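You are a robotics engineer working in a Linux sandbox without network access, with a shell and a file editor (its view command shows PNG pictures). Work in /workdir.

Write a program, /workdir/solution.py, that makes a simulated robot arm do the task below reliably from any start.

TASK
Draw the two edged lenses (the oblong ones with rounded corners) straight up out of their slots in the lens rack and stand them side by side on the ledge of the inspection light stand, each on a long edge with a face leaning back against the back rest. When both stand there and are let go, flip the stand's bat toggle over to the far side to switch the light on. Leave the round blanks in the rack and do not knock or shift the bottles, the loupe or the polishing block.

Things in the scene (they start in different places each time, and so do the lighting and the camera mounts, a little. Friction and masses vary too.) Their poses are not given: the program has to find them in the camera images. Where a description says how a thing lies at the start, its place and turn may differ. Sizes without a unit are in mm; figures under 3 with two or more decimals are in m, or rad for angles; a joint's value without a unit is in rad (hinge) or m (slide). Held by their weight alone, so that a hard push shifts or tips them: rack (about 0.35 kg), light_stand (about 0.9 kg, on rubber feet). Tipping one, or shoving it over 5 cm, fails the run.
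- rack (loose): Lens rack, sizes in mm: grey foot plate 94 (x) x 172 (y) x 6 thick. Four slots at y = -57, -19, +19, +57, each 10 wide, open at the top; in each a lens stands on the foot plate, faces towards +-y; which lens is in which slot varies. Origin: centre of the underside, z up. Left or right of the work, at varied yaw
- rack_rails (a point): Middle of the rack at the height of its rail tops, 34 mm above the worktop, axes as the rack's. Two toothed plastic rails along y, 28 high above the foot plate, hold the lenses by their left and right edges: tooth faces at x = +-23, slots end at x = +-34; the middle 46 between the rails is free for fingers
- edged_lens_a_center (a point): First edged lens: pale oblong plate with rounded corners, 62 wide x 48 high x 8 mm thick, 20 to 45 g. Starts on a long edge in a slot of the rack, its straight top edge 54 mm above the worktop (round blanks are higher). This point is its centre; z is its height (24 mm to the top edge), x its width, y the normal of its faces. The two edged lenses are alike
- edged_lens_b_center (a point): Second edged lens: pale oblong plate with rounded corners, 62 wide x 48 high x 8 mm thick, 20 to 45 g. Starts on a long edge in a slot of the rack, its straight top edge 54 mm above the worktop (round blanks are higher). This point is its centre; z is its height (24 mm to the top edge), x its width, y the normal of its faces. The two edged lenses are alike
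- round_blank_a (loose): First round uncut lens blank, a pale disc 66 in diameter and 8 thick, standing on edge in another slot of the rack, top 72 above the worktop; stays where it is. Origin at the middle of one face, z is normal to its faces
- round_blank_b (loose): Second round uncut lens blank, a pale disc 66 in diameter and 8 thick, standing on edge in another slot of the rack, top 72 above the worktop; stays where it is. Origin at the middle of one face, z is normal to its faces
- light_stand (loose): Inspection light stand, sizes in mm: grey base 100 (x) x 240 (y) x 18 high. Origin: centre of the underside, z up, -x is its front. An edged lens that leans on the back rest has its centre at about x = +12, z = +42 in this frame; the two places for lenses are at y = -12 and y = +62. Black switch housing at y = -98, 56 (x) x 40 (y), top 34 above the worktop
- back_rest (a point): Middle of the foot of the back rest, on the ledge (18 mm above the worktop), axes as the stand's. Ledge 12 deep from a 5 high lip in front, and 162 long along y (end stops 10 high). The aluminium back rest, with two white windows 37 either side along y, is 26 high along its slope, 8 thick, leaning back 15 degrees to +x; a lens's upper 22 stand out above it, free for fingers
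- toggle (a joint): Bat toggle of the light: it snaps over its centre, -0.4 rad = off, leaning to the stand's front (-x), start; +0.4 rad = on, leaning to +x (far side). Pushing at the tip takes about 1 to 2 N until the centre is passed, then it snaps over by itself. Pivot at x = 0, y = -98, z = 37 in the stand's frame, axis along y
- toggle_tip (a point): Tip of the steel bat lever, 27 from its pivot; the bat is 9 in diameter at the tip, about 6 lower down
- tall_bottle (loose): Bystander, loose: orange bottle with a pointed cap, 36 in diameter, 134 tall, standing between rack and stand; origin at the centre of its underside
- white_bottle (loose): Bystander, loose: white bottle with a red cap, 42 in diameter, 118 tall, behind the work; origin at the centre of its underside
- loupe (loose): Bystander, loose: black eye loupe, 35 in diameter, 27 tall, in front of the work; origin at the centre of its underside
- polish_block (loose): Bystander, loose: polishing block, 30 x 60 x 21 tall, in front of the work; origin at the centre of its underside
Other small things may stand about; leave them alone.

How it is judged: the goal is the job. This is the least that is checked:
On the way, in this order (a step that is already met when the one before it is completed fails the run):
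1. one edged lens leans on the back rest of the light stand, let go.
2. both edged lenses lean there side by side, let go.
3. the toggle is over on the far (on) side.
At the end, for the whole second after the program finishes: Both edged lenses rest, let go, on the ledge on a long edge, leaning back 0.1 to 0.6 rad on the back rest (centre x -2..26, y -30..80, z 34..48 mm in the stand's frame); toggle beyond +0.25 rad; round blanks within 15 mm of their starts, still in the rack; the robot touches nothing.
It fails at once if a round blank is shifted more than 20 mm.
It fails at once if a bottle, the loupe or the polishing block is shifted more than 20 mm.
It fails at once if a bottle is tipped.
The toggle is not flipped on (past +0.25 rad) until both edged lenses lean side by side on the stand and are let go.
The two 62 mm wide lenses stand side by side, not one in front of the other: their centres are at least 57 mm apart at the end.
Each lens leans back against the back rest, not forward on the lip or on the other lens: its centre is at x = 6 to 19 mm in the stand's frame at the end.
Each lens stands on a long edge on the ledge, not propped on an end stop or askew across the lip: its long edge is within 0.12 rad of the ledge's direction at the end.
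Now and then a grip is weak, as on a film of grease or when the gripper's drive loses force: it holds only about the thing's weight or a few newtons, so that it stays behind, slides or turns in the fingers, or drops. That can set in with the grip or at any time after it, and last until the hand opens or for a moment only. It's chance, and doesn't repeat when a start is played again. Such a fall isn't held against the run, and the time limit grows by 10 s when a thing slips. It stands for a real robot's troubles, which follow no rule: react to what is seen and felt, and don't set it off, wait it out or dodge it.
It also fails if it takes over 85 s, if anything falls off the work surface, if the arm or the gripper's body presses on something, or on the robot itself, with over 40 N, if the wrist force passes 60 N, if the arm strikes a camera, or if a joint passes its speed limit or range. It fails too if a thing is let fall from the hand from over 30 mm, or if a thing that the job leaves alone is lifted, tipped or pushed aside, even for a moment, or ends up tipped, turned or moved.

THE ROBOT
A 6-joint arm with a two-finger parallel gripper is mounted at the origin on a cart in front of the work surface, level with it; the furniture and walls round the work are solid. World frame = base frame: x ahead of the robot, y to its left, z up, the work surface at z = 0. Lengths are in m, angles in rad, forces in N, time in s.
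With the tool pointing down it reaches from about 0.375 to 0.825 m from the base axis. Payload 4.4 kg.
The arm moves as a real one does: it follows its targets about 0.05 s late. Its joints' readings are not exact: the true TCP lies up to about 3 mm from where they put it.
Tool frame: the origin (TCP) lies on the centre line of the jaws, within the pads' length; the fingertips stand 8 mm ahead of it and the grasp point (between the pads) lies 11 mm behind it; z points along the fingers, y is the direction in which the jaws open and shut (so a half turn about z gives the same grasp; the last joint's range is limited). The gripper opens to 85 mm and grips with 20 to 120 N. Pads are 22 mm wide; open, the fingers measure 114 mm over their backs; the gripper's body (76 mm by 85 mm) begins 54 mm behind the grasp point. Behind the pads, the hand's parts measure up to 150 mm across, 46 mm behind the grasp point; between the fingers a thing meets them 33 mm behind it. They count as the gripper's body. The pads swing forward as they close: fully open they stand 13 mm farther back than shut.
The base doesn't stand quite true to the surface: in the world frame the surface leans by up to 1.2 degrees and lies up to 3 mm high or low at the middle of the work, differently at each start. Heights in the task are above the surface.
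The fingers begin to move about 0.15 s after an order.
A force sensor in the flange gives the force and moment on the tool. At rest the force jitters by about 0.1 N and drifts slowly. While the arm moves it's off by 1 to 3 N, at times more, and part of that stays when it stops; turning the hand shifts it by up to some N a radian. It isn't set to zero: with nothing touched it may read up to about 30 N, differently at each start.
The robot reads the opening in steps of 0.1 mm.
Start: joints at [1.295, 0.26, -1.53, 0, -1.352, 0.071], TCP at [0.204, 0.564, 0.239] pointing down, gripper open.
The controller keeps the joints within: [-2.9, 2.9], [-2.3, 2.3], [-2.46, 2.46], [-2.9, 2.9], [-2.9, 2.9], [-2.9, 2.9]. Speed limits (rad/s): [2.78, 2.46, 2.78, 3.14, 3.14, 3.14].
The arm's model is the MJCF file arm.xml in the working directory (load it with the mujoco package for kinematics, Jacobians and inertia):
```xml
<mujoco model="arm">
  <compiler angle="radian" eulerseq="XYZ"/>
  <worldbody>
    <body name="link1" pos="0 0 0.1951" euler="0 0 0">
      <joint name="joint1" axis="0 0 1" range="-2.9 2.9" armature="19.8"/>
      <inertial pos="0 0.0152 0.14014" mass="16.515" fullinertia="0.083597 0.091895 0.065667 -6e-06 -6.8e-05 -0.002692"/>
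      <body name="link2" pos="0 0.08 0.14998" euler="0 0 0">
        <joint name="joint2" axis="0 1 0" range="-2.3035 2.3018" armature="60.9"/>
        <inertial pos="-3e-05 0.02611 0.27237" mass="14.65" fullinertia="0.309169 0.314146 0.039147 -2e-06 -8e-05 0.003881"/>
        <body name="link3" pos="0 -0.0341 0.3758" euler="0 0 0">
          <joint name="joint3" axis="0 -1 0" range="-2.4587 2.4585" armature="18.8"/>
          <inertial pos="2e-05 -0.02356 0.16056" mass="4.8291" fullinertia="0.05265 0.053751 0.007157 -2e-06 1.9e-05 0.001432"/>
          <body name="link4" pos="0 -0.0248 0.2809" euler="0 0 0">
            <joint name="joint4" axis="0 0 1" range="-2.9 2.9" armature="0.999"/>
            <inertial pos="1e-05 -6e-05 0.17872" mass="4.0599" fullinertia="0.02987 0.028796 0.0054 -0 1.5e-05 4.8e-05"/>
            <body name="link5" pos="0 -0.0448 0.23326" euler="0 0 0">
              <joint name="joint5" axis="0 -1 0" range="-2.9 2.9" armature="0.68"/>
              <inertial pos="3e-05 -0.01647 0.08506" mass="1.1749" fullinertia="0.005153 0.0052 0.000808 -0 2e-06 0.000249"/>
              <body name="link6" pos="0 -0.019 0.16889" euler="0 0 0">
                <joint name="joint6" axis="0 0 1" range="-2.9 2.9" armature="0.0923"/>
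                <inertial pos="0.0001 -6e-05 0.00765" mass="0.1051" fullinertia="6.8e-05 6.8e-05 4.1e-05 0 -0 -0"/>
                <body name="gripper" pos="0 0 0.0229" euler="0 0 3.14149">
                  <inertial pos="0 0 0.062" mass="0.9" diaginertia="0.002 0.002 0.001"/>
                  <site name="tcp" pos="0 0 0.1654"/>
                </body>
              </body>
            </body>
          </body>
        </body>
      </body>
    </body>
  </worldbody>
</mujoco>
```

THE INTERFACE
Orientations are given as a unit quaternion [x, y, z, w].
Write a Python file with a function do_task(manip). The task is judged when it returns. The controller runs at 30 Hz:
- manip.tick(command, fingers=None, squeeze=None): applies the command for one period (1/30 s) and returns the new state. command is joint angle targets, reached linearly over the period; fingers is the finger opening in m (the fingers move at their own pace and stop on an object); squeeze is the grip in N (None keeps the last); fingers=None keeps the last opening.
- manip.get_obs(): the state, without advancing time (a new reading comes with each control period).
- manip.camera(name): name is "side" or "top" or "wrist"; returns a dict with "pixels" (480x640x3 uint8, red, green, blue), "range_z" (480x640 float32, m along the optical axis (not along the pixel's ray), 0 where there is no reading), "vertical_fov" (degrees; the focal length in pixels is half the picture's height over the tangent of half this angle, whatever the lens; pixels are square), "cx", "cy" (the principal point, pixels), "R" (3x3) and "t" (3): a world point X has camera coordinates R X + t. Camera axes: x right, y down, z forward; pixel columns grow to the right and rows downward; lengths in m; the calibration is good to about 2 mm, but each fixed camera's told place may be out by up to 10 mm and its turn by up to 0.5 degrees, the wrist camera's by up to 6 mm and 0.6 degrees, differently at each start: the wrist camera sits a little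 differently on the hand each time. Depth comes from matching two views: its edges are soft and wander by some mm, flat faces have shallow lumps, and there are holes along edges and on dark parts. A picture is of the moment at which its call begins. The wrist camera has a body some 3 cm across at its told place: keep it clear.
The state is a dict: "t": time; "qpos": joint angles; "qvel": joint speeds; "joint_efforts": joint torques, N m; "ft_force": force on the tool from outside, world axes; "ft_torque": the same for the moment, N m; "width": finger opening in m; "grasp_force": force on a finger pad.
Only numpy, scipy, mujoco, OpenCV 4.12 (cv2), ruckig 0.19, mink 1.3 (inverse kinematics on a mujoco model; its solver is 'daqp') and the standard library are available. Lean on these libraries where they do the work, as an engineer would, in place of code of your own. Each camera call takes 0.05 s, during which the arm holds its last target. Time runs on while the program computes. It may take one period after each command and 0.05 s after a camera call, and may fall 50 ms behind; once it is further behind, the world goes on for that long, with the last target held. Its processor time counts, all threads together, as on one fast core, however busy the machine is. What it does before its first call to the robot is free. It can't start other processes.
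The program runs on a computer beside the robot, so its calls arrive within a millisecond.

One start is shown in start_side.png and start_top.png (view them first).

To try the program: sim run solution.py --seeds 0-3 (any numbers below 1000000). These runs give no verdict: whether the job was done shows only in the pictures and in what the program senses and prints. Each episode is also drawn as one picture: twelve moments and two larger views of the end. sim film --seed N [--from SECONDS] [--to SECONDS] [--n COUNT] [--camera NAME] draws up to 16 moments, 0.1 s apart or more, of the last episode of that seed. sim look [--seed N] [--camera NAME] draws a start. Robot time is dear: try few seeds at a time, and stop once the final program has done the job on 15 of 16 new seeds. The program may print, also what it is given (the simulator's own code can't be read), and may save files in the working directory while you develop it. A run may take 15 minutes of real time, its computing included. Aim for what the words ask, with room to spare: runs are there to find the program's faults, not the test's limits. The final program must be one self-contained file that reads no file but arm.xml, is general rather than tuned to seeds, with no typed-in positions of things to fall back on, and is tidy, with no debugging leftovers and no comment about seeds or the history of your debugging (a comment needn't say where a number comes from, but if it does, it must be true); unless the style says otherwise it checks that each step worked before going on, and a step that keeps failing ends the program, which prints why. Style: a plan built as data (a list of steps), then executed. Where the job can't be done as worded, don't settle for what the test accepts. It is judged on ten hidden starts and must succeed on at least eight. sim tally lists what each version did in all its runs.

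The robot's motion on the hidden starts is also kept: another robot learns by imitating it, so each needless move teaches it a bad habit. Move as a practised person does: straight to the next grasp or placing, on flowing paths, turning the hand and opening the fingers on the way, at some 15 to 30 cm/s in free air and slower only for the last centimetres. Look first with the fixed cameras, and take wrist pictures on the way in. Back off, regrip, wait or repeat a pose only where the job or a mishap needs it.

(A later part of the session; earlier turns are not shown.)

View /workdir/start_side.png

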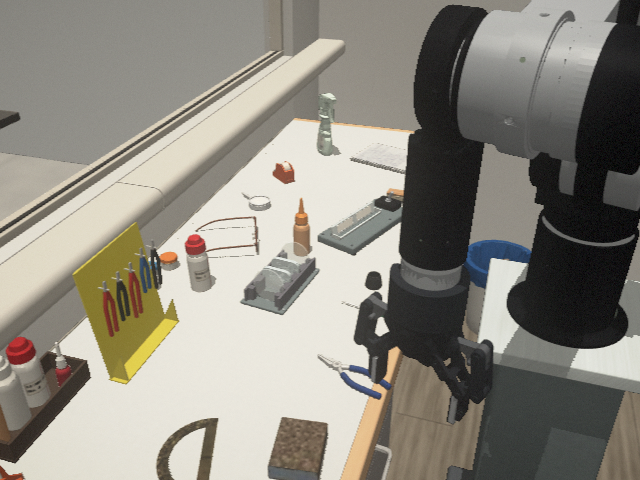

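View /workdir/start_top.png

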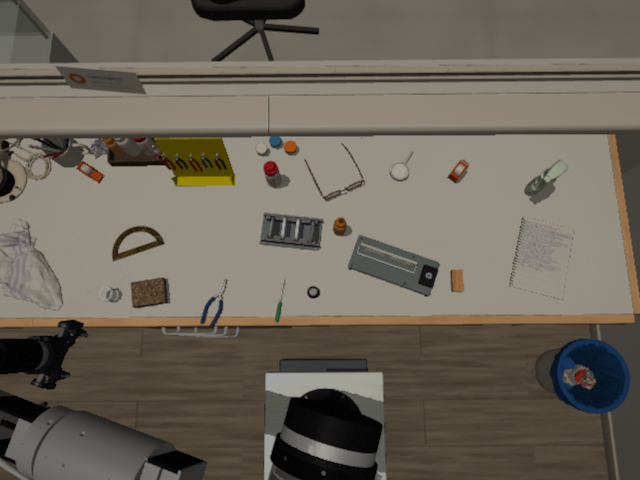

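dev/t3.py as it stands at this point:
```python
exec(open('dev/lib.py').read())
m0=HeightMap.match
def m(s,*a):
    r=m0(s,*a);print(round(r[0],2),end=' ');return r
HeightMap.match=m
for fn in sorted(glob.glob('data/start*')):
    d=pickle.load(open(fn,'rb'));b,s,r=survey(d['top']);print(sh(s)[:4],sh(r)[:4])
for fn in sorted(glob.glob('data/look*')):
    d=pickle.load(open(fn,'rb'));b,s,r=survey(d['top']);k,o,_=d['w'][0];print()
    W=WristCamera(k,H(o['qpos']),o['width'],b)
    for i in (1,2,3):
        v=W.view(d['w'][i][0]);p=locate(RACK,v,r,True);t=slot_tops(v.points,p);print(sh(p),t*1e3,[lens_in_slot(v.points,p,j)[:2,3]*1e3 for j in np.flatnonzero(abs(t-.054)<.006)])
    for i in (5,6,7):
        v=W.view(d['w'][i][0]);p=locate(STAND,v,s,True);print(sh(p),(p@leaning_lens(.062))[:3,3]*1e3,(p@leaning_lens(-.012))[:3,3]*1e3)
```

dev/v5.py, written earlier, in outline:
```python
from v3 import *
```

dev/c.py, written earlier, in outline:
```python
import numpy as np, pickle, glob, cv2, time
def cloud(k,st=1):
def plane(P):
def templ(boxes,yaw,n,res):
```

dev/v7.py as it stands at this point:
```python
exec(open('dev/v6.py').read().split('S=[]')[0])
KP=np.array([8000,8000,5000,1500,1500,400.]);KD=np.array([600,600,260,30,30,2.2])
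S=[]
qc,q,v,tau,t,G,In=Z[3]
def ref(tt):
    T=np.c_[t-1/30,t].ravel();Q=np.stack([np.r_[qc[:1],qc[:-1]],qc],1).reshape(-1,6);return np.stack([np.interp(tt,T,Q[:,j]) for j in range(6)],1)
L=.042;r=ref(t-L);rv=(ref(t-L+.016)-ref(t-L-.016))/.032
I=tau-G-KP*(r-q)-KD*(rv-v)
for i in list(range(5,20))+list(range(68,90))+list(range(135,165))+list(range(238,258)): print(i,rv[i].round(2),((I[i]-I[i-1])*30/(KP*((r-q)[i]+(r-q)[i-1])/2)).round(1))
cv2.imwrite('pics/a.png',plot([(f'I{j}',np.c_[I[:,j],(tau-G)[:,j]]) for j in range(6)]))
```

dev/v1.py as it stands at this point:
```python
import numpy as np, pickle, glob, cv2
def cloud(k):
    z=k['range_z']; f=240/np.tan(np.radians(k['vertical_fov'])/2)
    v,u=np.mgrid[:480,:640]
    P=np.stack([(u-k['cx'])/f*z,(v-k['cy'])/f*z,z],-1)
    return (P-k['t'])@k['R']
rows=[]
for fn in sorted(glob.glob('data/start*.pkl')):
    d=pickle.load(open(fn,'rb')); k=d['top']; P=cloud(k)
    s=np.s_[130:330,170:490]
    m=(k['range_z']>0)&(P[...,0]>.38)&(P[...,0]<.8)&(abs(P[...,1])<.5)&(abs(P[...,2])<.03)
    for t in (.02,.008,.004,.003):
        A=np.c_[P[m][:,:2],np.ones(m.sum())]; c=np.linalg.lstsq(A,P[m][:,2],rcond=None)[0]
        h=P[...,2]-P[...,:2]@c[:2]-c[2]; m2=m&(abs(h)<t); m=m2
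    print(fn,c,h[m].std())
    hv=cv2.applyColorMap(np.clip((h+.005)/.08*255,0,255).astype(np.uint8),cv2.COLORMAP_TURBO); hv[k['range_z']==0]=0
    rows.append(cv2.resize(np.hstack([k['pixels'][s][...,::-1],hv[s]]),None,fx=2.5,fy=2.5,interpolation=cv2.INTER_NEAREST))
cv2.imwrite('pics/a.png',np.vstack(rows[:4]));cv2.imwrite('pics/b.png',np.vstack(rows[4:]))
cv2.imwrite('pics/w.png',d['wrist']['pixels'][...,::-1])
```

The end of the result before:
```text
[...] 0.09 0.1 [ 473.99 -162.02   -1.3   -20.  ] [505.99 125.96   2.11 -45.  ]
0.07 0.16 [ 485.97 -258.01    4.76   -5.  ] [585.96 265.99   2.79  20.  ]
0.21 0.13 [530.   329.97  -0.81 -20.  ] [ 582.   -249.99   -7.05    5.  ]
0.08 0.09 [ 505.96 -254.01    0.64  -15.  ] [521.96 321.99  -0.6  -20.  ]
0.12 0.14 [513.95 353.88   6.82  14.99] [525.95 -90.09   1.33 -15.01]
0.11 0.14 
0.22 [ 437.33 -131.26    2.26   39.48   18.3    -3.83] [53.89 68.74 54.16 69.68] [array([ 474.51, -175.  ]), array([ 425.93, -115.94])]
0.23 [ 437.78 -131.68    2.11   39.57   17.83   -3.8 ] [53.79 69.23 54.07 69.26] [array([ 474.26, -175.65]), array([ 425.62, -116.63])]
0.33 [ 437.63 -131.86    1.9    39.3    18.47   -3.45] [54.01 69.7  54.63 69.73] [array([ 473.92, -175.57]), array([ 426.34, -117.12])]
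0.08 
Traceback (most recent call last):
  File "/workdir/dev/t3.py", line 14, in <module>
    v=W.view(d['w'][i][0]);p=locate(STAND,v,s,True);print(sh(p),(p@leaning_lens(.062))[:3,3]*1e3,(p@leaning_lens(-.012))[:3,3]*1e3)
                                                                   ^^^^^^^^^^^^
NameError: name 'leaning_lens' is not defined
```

```bash
cd /workdir; sed -i "1s/.*/exec(open('solution.py').read())/" dev/lib.py; python dev/t3.py | tail -32
```

```text
0.07 0.16 [ 485.97 -258.01    4.76   -5.  ] [585.96 265.99   2.79  20.  ]
0.21 0.13 [530.   329.97  -0.81 -20.  ] [ 582.   -249.99   -7.05    5.  ]
0.08 0.09 [ 505.96 -254.01    0.64  -15.  ] [521.96 321.99  -0.6  -20.  ]
0.12 0.14 [513.95 353.88   6.82  14.99] [525.95 -90.09   1.33 -15.01]
0.11 0.14 
0.22 [ 437.33 -131.26    2.26   39.48   18.3    -3.83] [53.89 68.74 54.16 69.68] [array([ 474.51, -175.  ]), array([ 425.93, -115.94])]
0.23 [ 437.78 -131.68    2.11   39.57   17.83   -3.8 ] [53.79 69.23 54.07 69.26] [array([ 474.26, -175.65]), array([ 425.62, -116.63])]
0.33 [ 437.63 -131.86    1.9    39.3    18.47   -3.45] [54.01 69.7  54.63 69.73] [array([ 473.92, -175.57]), array([ 426.34, -117.12])]
0.08 [586.66 319.85  -1.08  -3.68  19.08  -1.5 ] [603.77 380.86  40.91] [599.02 307.01  40.89]
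0.07 [587.04 319.44  -1.35  -3.68  19.02  -1.51] [604.15 380.46  40.64] [599.39 306.61  40.62]
0.06 [586.73 319.38  -1.14  -3.87  17.96   0.66] [603.99 380.44  40.74] [599.   306.61  40.87]
0.09 0.1 
0.29 [493.27 118.69   1.44 -45.54  -1.22 -11.66] [68.6  68.97 53.54 54.32] [array([507.59, 132.14]), array([534.34, 159.59])]
0.34 [493.27 118.55   1.32 -45.23  -1.04 -11.57] [68.67 69.21 54.36 54.49] [array([507.85, 132.17]), array([534.7 , 159.54])]
0.47 [493.24 118.51   1.14 -45.37  -1.15 -11.53] [69.33 69.87 54.73 54.33] [array([508.23, 132.85]), array([535.09, 159.94])]
0.07 [ 465.36 -161.35   -2.55  -20.28   -0.48  -18.64] [ 498.42 -108.27   40.68] [ 472.77 -177.67   39.37]
0.08 [ 465.54 -161.58   -2.82  -20.4    -0.12  -18.01] [ 498.72 -108.55   40.37] [ 472.92 -177.89   39.11]
0.04 [ 465.42 -161.03   -2.59  -20.12    0.32  -17.93] [ 498.36 -107.82   40.58] [ 472.9  -177.3    39.34]
0.09 0.15 
0.22 [504.   108.28   4.93 -37.05   0.77 -14.89] [53.69 54.06 68.73 68.89] [array([470.33,  61.47]), array([492.19,  92.8 ])]
0.25 [504.03 107.71   4.79 -36.64   0.96 -14.54] [54.12 54.11 68.86 68.97] [array([469.96,  61.89]), array([493.13,  91.96])]
0.3 [504.3  107.71   4.68 -37.1    1.49 -14.89] [54.09 55.07 67.95 69.35] [array([470.16,  61.95]), array([492.69,  91.98])]
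0.06 [ 534.1  -245.59    0.66   10.93    4.37  -15.74] [ 534.66 -183.05   43.87] [ 548.68 -255.7    42.66]
0.09 [ 533.75 -246.08    0.42   10.5     4.05  -15.26] [ 534.76 -183.52   43.6 ] [ 548.25 -256.27   42.43]
0.04 [ 533.9  -245.39    0.72   10.64    3.79  -14.58] [ 534.75 -182.8    43.85] [ 548.41 -255.52   42.74]
0.06 0.11 
0.15 [ 590.15 -232.81   -1.24    4.67  -15.45   -8.32] [53.83 54.2  68.99 68.15] [array([ 593.79, -289.76]), array([ 591.05, -252.31])]
0.18 [ 590.14 -232.94   -1.34    4.66  -15.37   -8.12] [54.27 54.17 68.54 68.75] [array([ 594.94, -289.87]), array([ 590.68, -252.24])]
0.23 [ 590.23 -233.05   -1.49    4.94  -15.1    -7.72] [54.03 54.47 69.52 69.14] [array([ 594.34, -289.84]), array([ 591.58, -252.37])]
0.08 [520.77 289.88   0.61 -15.36 -16.59  -7.68] [548.39 346.07  43.72] [528.8  274.71  42.85]
0.08 [521.07 289.9    0.39 -15.08 -16.55  -7.76] [548.41 346.22  43.5 ] [529.17 274.77  42.63]
0.05 [520.6  289.96   0.5  -15.37 -16.96  -6.14] [548.21 346.22  43.54] [528.61 274.86  42.77]
```

```bash
cd /workdir; sim run dev/run.py --seeds 0-1
```

```text
seed 0: ran (25.25 s, 0.2 s of it while the program computed)
  peaks (forces smoothed over 0.04 s; joint_speed as a share of its limit): {'wrist_N': 51.72, 'joint_speed': 0.39}
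  printed:
    tops [54.32 54.2  68.92 69.03]
    lens in rack [  0.19 -55.74  30.  ] correction [ 0.79  0.8  -0.41]
    grip 4.4333 0.006875 44.39033925533295
    held [ 0.82  0.   -1.04] 0.016508860542680925 target [ 537.73 -183.82   58.09] 0.1819768194571963
    held [ 0.93  0.   -1.68] -0.02210457503990504 target [ 537.85 -184.09   57.96] 0.18864482383819586
    touch True 7.8 [ 3.74  1.97 32.02] [0.29 0.27 0.3 ]
    lens in rack [  0.04 -18.66  30.  ] correction [0.56 0.69 0.13]
    grip 11.5 0.006875 44.32159066200256
    held [ 0.35 -0.   -1.06] -0.009956046513006047 target [ 551.34 -255.54   57.14] 0.18174322265782303
    held [ 0.68 -0.   -1.21] -0.008314229006620684 target [ 549.54 -245.37   57.2 ] 0.1931902679147103
    touch True 15.3 [ 0.66  0.66 24.97] [ 0.19 -0.16 -1.79]
    True tip touch [ 0.38 -0.18 -0.57]
    data/run_14698_1426.pkl
seed 1: ran (28.02 s, 0.11 s of it while the program computed)
  peaks (forces smoothed over 0.04 s; joint_speed as a share of its limit): {'wrist_N': 39.67, 'joint_speed': 0.45}
  printed:
    tops [53.97 68.97 53.99 69.23]
    lens in rack [ -0.16 -56.96  30.  ] correction [-0.15 -0.37 -0.14]
    grip 4.975 0.006875 44.37948167324066
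    held [-0.46 -0.   -0.73] 0.021662683002480143 target [607.3  379.98  55.05] -0.0649946657846444
    held [-0.46 -0.   -0.9 ] 0.01797567897175833 target [607.41 379.7   54.88] -0.06496825837791333
    touch True 9.5083 [ 2.65 -0.26 23.96] [-0.15  0.33  0.3 ]
    lens in rack [ 0.97 20.11 30.  ] correction [ 0.71  0.74 -0.1 ]
    grip 14.1417 0.006875 44.148178696632385
    held [-0.79  0.   -0.79] 0.01911360113122045 target [602.31 306.92  55.25] -0.0569686007543944
    held [-0.89 -0.   -0.72] 0.02749083075258612 target [602.23 310.44  55.13] -0.07519070748078883
    touch True 18.2083 [ 2.91 -0.8  19.95] [ 0.47 -0.59  0.22]
    True tip touch [ 0.14 -0.21 -0.15]
    data/run_14688_1427.pkl
seed 0 drawn, picture: /workdir/pics/film_14_0.png
seed 1 drawn, picture: /workdir/pics/film_14_1.png
2 run
```

View /workdir/pics/film_14_0.png

```bash
cd /workdir; cat > dev/show.py <<'E'
exec(open('dev/lib.py').read())
from v5 import plot
from c import cloud,plane
d=pickle.load(open(sys.argv[1],'rb'));tr=d['tr'];g=lambda k:np.array([o[k] for _,_,o in tr])
t=g('t');P=np.array([fk(q)[1] for q in g('qpos')]);F=g('ft_force');F=F-F[0]
cv2.imwrite('pics/a.png',plot([('z',P[:,2]),('speed',np.linalg.norm(np.gradient(P,t,axis=0),axis=1)),('F',np.clip(F,-8,12)),('w',g('width')*1e3),('gf',g('grasp_force'))],H=200))
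ims=[]
for n,k,o,i in d['pics'][2:]:
    if n!='wrist':continue
    im=k['pixels'][...,::-1].copy();cv2.putText(im,f"{o['t']:.2f}",(5,25),0,.8,(0,0,255),2);ims.append(im)
while len(ims)%3:ims.append(ims[0]*0)
cv2.imwrite('pics/b.png',cv2.resize(np.vstack([np.hstack(ims[i:i+3]) for i in range(0,len(ims),3)]),None,fx=.8,fy=.8,interpolation=cv2.INTER_AREA))
for a,b in zip(sys.argv[2::2],sys.argv[3::2]):
    for i in np.flatnonzero((t>float(a))&(t<float(b))):print(round(t[i],2),P[i]*1e3,F[i],round(tr[i][2]['width']*1e3,1),round(tr[i][2]['grasp_force'],1))
    print()
E
python dev/show.py data/run_14698_1426.pkl 4.1 4.9 7.3 8.3 15 15.7 17 18.2
```

View /workdir/pics/a.png

View /workdir/pics/b.png

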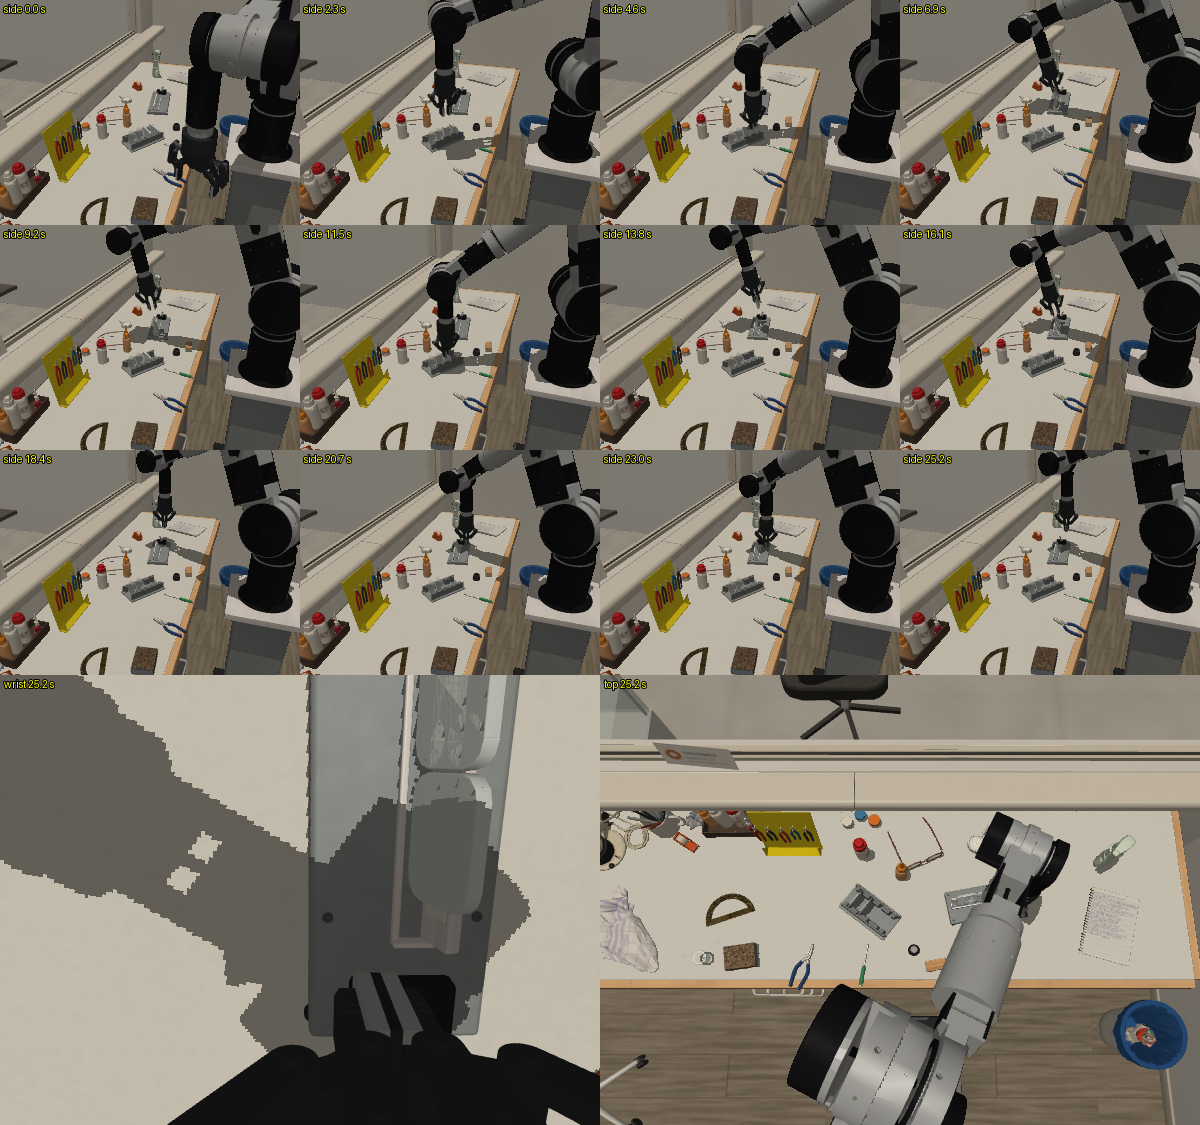

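```text
4.13 [471.43  60.42  51.78] [-8.17 -5.39 -0.02] 18.0 0.0
4.17 [471.39  60.41  50.78] [-8.63 -4.45 -0.08] 18.0 0.0
4.2 [471.42  60.41  50.15] [-8.33 -4.05  0.2 ] 18.0 0.0
4.23 [471.39  60.4   49.78] [-8.   -4.2   0.05] 18.0 0.0
4.27 [471.3   60.38  49.63] [-8.19 -4.13  0.06] 18.0 0.0
4.3 [471.3   60.38  49.63] [-8.04 -3.97  0.4 ] 18.0 0.0
4.33 [471.3   60.38  49.63] [-8.24 -4.03  0.16] 16.6 0.0
4.37 [471.3   60.38  49.63] [-8.19 -3.95  0.02] 12.1 0.0
4.4 [471.31  60.37  49.65] [-9.57 -3.55 13.86] 7.4 21.5
4.43 [471.38  60.38  49.7 ] [-8.65 -3.55 15.37] 6.9 44.4
4.47 [471.38  60.39  49.7 ] [-8.67 -3.78 14.71] 6.9 44.2
4.5 [471.38  60.39  49.7 ] [-8.41 -3.8  15.  ] 6.9 44.2
4.53 [471.37  60.39  49.72] [-8.57 -3.7   9.99] 6.9 43.7
4.57 [471.44  60.41  49.89] [-8.42 -4.03 -0.95] 6.9 42.2
4.6 [471.74  60.47  50.41] [-7.48 -3.66 -0.76] 6.9 42.2
4.63 [471.48  60.43  51.31] [-7.77 -3.7  -0.79] 6.9 42.2
4.67 [470.69  60.27  52.66] [-8.52 -4.82 -1.46] 6.9 42.2
4.7 [470.01  60.14  54.64] [-8.11 -3.55 -0.98] 6.9 42.1
4.73 [469.71  60.09  57.36] [-7.69 -3.93 -0.75] 6.9 42.1
4.77 [469.68  60.1   60.83] [-9.18 -5.   -1.11] 6.9 42.1
4.8 [469.79  60.14  65.02] [-9.   -4.44 -1.66] 6.9 42.2
4.83 [470.02  60.22  69.87] [-8.43 -4.27 -1.46] 6.9 42.2
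4.87 [470.39  60.32  75.32] [-8.14 -4.78 -0.56] 6.9 42.2

7.33 [ 537.99 -183.97   75.65] [-4.22 -0.85 -0.  ] 6.9 42.2
7.37 [ 538.01 -183.94   73.2 ] [-4.19 -0.22  0.26] 6.9 42.2
7.4 [ 538.05 -183.92   71.01] [-4.47 -0.31  0.81] 6.9 42.2
7.43 [ 538.07 -183.9    69.12] [-4.45 -0.2   0.03] 6.9 42.2
7.47 [ 538.08 -183.88   67.53] [-4.44 -0.32 -0.04] 6.9 42.2
7.5 [ 538.08 -183.86   66.18] [-4.21 -0.35  0.43] 6.9 42.2
7.53 [ 538.06 -183.84   65.02] [-3.99  0.07  0.22] 6.9 42.2
7.57 [ 538.05 -183.82   64.  ] [-4.07 -0.04  0.08] 6.9 42.2
7.6 [ 538.04 -183.8    63.06] [-4.15 -0.15  0.01] 6.9 42.2
7.63 [ 538.03 -183.79   62.19] [-4.33 -0.21  0.15] 6.9 42.2
7.67 [ 538.04 -183.78   61.34] [-4.43 -0.05 -0.26] 6.9 42.2
7.7 [ 538.04 -183.77   60.5 ] [-4.31 -0.05  0.01] 6.9 42.2
7.73 [ 538.03 -183.75   59.66] [-4.32  0.31  0.34] 6.9 42.2
7.77 [ 538.03 -183.74   58.83] [-4.24 -0.    0.4 ] 6.9 42.2
7.8 [ 538.09 -183.78   58.27] [-0.45  1.74 32.28] 6.9 46.5
7.83 [ 538.07 -183.79   57.97] [ 4.28  2.33 55.37] 6.9 49.8
7.87 [ 538.04 -183.79   57.93] [ 3.96  1.87 52.19] 6.9 49.4
7.9 [ 538.04 -183.79   57.93] [ 4.    2.04 52.23] 6.9 49.4
7.93 [ 538.03 -183.79   57.92] [ 4.32  1.97 52.26] 6.9 49.4
7.97 [ 537.97 -183.72   57.77] [-0.01 -1.5   3.73] 8.2 0.4
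8.0 [ 537.81 -183.7    57.63] [-4.37 -0.59  1.29] 12.8 0.0
8.03 [ 537.72 -183.68   57.55] [-5.15 -0.44 -0.59] 17.6 0.0
8.07 [ 537.82 -183.68   57.64] [-3.82 -0.06  1.32] 21.4 0.0
8.1 [ 537.79 -183.68   57.61] [-3.86  0.15  0.9 ] 22.0 0.0
8.13 [ 537.77 -183.68   57.6 ] [-4.1  -0.26  0.24] 22.0 0.0
8.17 [ 537.82 -183.69   57.67] [-4.35 -0.16  0.59] 22.0 0.0
8.2 [ 537.96 -183.72   58.05] [-4.15 -0.17  0.01] 22.0 0.0
8.23 [ 537.89 -183.73   59.14] [-4.62 -0.27  0.47] 22.0 0.0
8.27 [ 538.01 -183.79   60.96] [-4.57 -0.19 -0.24] 22.0 0.0

15.03 [ 549.51 -245.47   61.33] [-4.57 -0.66  0.31] 7.2 28.6
15.07 [ 549.54 -245.47   60.52] [-4.77 -0.3   0.63] 7.2 28.6
15.1 [ 549.59 -245.46   59.74] [-4.61  0.07  0.87] 7.2 28.6
15.13 [ 549.62 -245.46   58.95] [-5.36 -0.25  0.47] 7.2 28.6
15.17 [ 549.66 -245.45   58.17] [-5.24 -0.2   0.48] 7.2 28.6
15.2 [ 549.69 -245.46   57.41] [-4.64 -0.97  4.43] 7.2 29.3
15.23 [ 549.63 -245.44   56.64] [-5.1  -0.89  4.03] 7.2 28.9
15.27 [ 549.64 -245.42   55.91] [-5.37 -0.78  4.22] 7.2 28.8
15.3 [ 549.75 -245.47   55.41] [-3.58  0.7  25.93] 6.9 46.3
15.33 [ 549.72 -245.47   55.18] [-0.09  1.35 41.67] 6.9 48.6
15.37 [ 549.72 -245.47   55.17] [-0.65  1.29 39.01] 6.9 48.2
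15.4 [ 549.71 -245.47   55.17] [-0.57  1.13 39.02] 6.9 48.2
15.43 [ 549.71 -245.47   55.17] [-0.6   1.2  39.08] 6.9 48.2
15.47 [ 549.68 -245.41   55.04] [-2.77 -1.81  3.02] 8.4 0.3
15.5 [ 549.57 -245.39   54.93] [-4.37 -1.07  1.11] 12.9 0.0
15.53 [ 549.52 -245.36   54.88] [-5.14 -0.68 -0.26] 17.8 0.0
15.57 [ 549.59 -245.38   54.95] [-4.01 -0.67  1.05] 21.5 0.0
15.6 [ 549.56 -245.38   54.92] [-4.47 -1.15  0.61] 22.0 0.0
15.63 [ 549.55 -245.38   54.92] [-4.23 -0.69  0.39] 22.0 0.0
15.67 [ 549.57 -245.38   54.94] [-4.23 -0.66  0.27] 22.0 0.0

17.02 [ 513.7  -340.24   64.43] [-4.6  -0.49  0.25] 0.0 0.0
17.05 [ 513.9  -340.36   62.55] [-3.97 -0.61  0.36] 0.0 0.0
17.08 [ 514.09 -340.45   61.07] [-4.05 -0.82  1.21] 0.0 0.0
17.12 [ 514.13 -340.24   59.87] [-4.58 -0.05  0.82] 0.0 0.0
17.15 [ 514.59 -339.95   59.18] [-5.37 -0.08  0.25] 0.0 0.0
17.18 [ 515.81 -339.8    58.97] [-5.33 -0.03 -0.18] 0.0 0.0
17.22 [ 517.64 -339.75   59.09] [-4.7  -0.55 -0.5 ] 0.0 0.0
17.25 [ 519.71 -339.66   59.43] [-4.73 -0.85  0.25] 0.0 0.0
17.28 [ 521.54 -339.32   59.81] [-4.58 -0.29  0.09] 0.0 0.0
17.32 [ 523.45 -339.     60.14] [-4.79 -0.47  0.06] 0.0 0.0
17.35 [ 525.39 -338.72   60.37] [-4.39 -0.75 -0.34] 0.0 0.0
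17.38 [ 527.23 -338.38   60.44] [-4.2  -1.1  -0.32] 0.0 0.0
17.42 [ 528.9  -337.99   60.37] [-4.71 -0.7  -0.74] 0.0 0.0
17.45 [ 530.39 -337.53   60.2 ] [-6.25 -0.68  0.19] -0.0 0.6
17.48 [ 531.73 -337.02   59.96] [-6.45  0.26  0.73] -0.0 1.1
17.52 [ 533.01 -336.55   59.73] [-9.36 -0.36  6.55] -0.0 3.4
17.55 [ 534.33 -336.09   59.52] [-9.64  1.79  6.41] -0.0 4.0
17.58 [ 535.8  -335.72   59.39] [-9.07  2.33  7.13] -0.0 3.9
17.62 [ 537.35 -335.41   59.3 ] [-7.88  3.42  6.81] -0.0 3.8
17.65 [ 538.83 -335.12   59.26] [-7.04  3.55  5.93] -0.0 3.6
17.68 [ 540.13 -334.87   59.26] [-7.19  3.85  6.1 ] -0.0 3.4
17.72 [ 541.2  -334.68   59.28] [-6.78  4.45  5.88] -0.0 3.5
17.75 [ 541.99 -334.54   59.29] [-5.99  4.17  4.98] -0.0 3.5
17.78 [ 542.48 -334.5    59.38] [-5.81  5.04  3.57] -0.0 3.8
17.82 [ 542.59 -334.55   59.58] [-5.28  3.02  0.85] -0.0 3.0
17.85 [ 542.43 -334.48   59.62] [-4.88  2.25 -1.1 ] 0.0 2.1
17.88 [ 542.24 -334.38   60.03] [-4.47  1.17 -1.75] 0.0 0.6
17.92 [ 541.97 -334.23   60.95] [-4.1   0.4  -0.62] 0.0 0.0
17.95 [ 541.62 -334.04   62.46] [-4.37  0.65  0.15] 0.0 0.0
17.98 [ 541.25 -333.84   64.63] [-5.41  0.24 -0.59] 0.0 0.0
18.02 [ 540.98 -333.78   67.6 ] [-5.07  0.12 -1.18] 0.0 0.0
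18.05 [ 540.76 -333.97   71.33] [-4.54 -0.22 -0.26] 0.0 0.0
18.08 [ 540.51 -334.3    75.74] [-3.84  0.35 -0.79] 0.0 0.0
18.12 [ 540.17 -334.73   80.71] [-4.01 -0.   -0.96] 0.0 0.0
18.15 [ 539.7  -335.17   86.09] [-5.21 -0.57 -0.98] 0.0 0.0
18.18 [ 539.07 -335.58   91.68] [-5.11 -1.67 -1.23] 0.0 0.0
```

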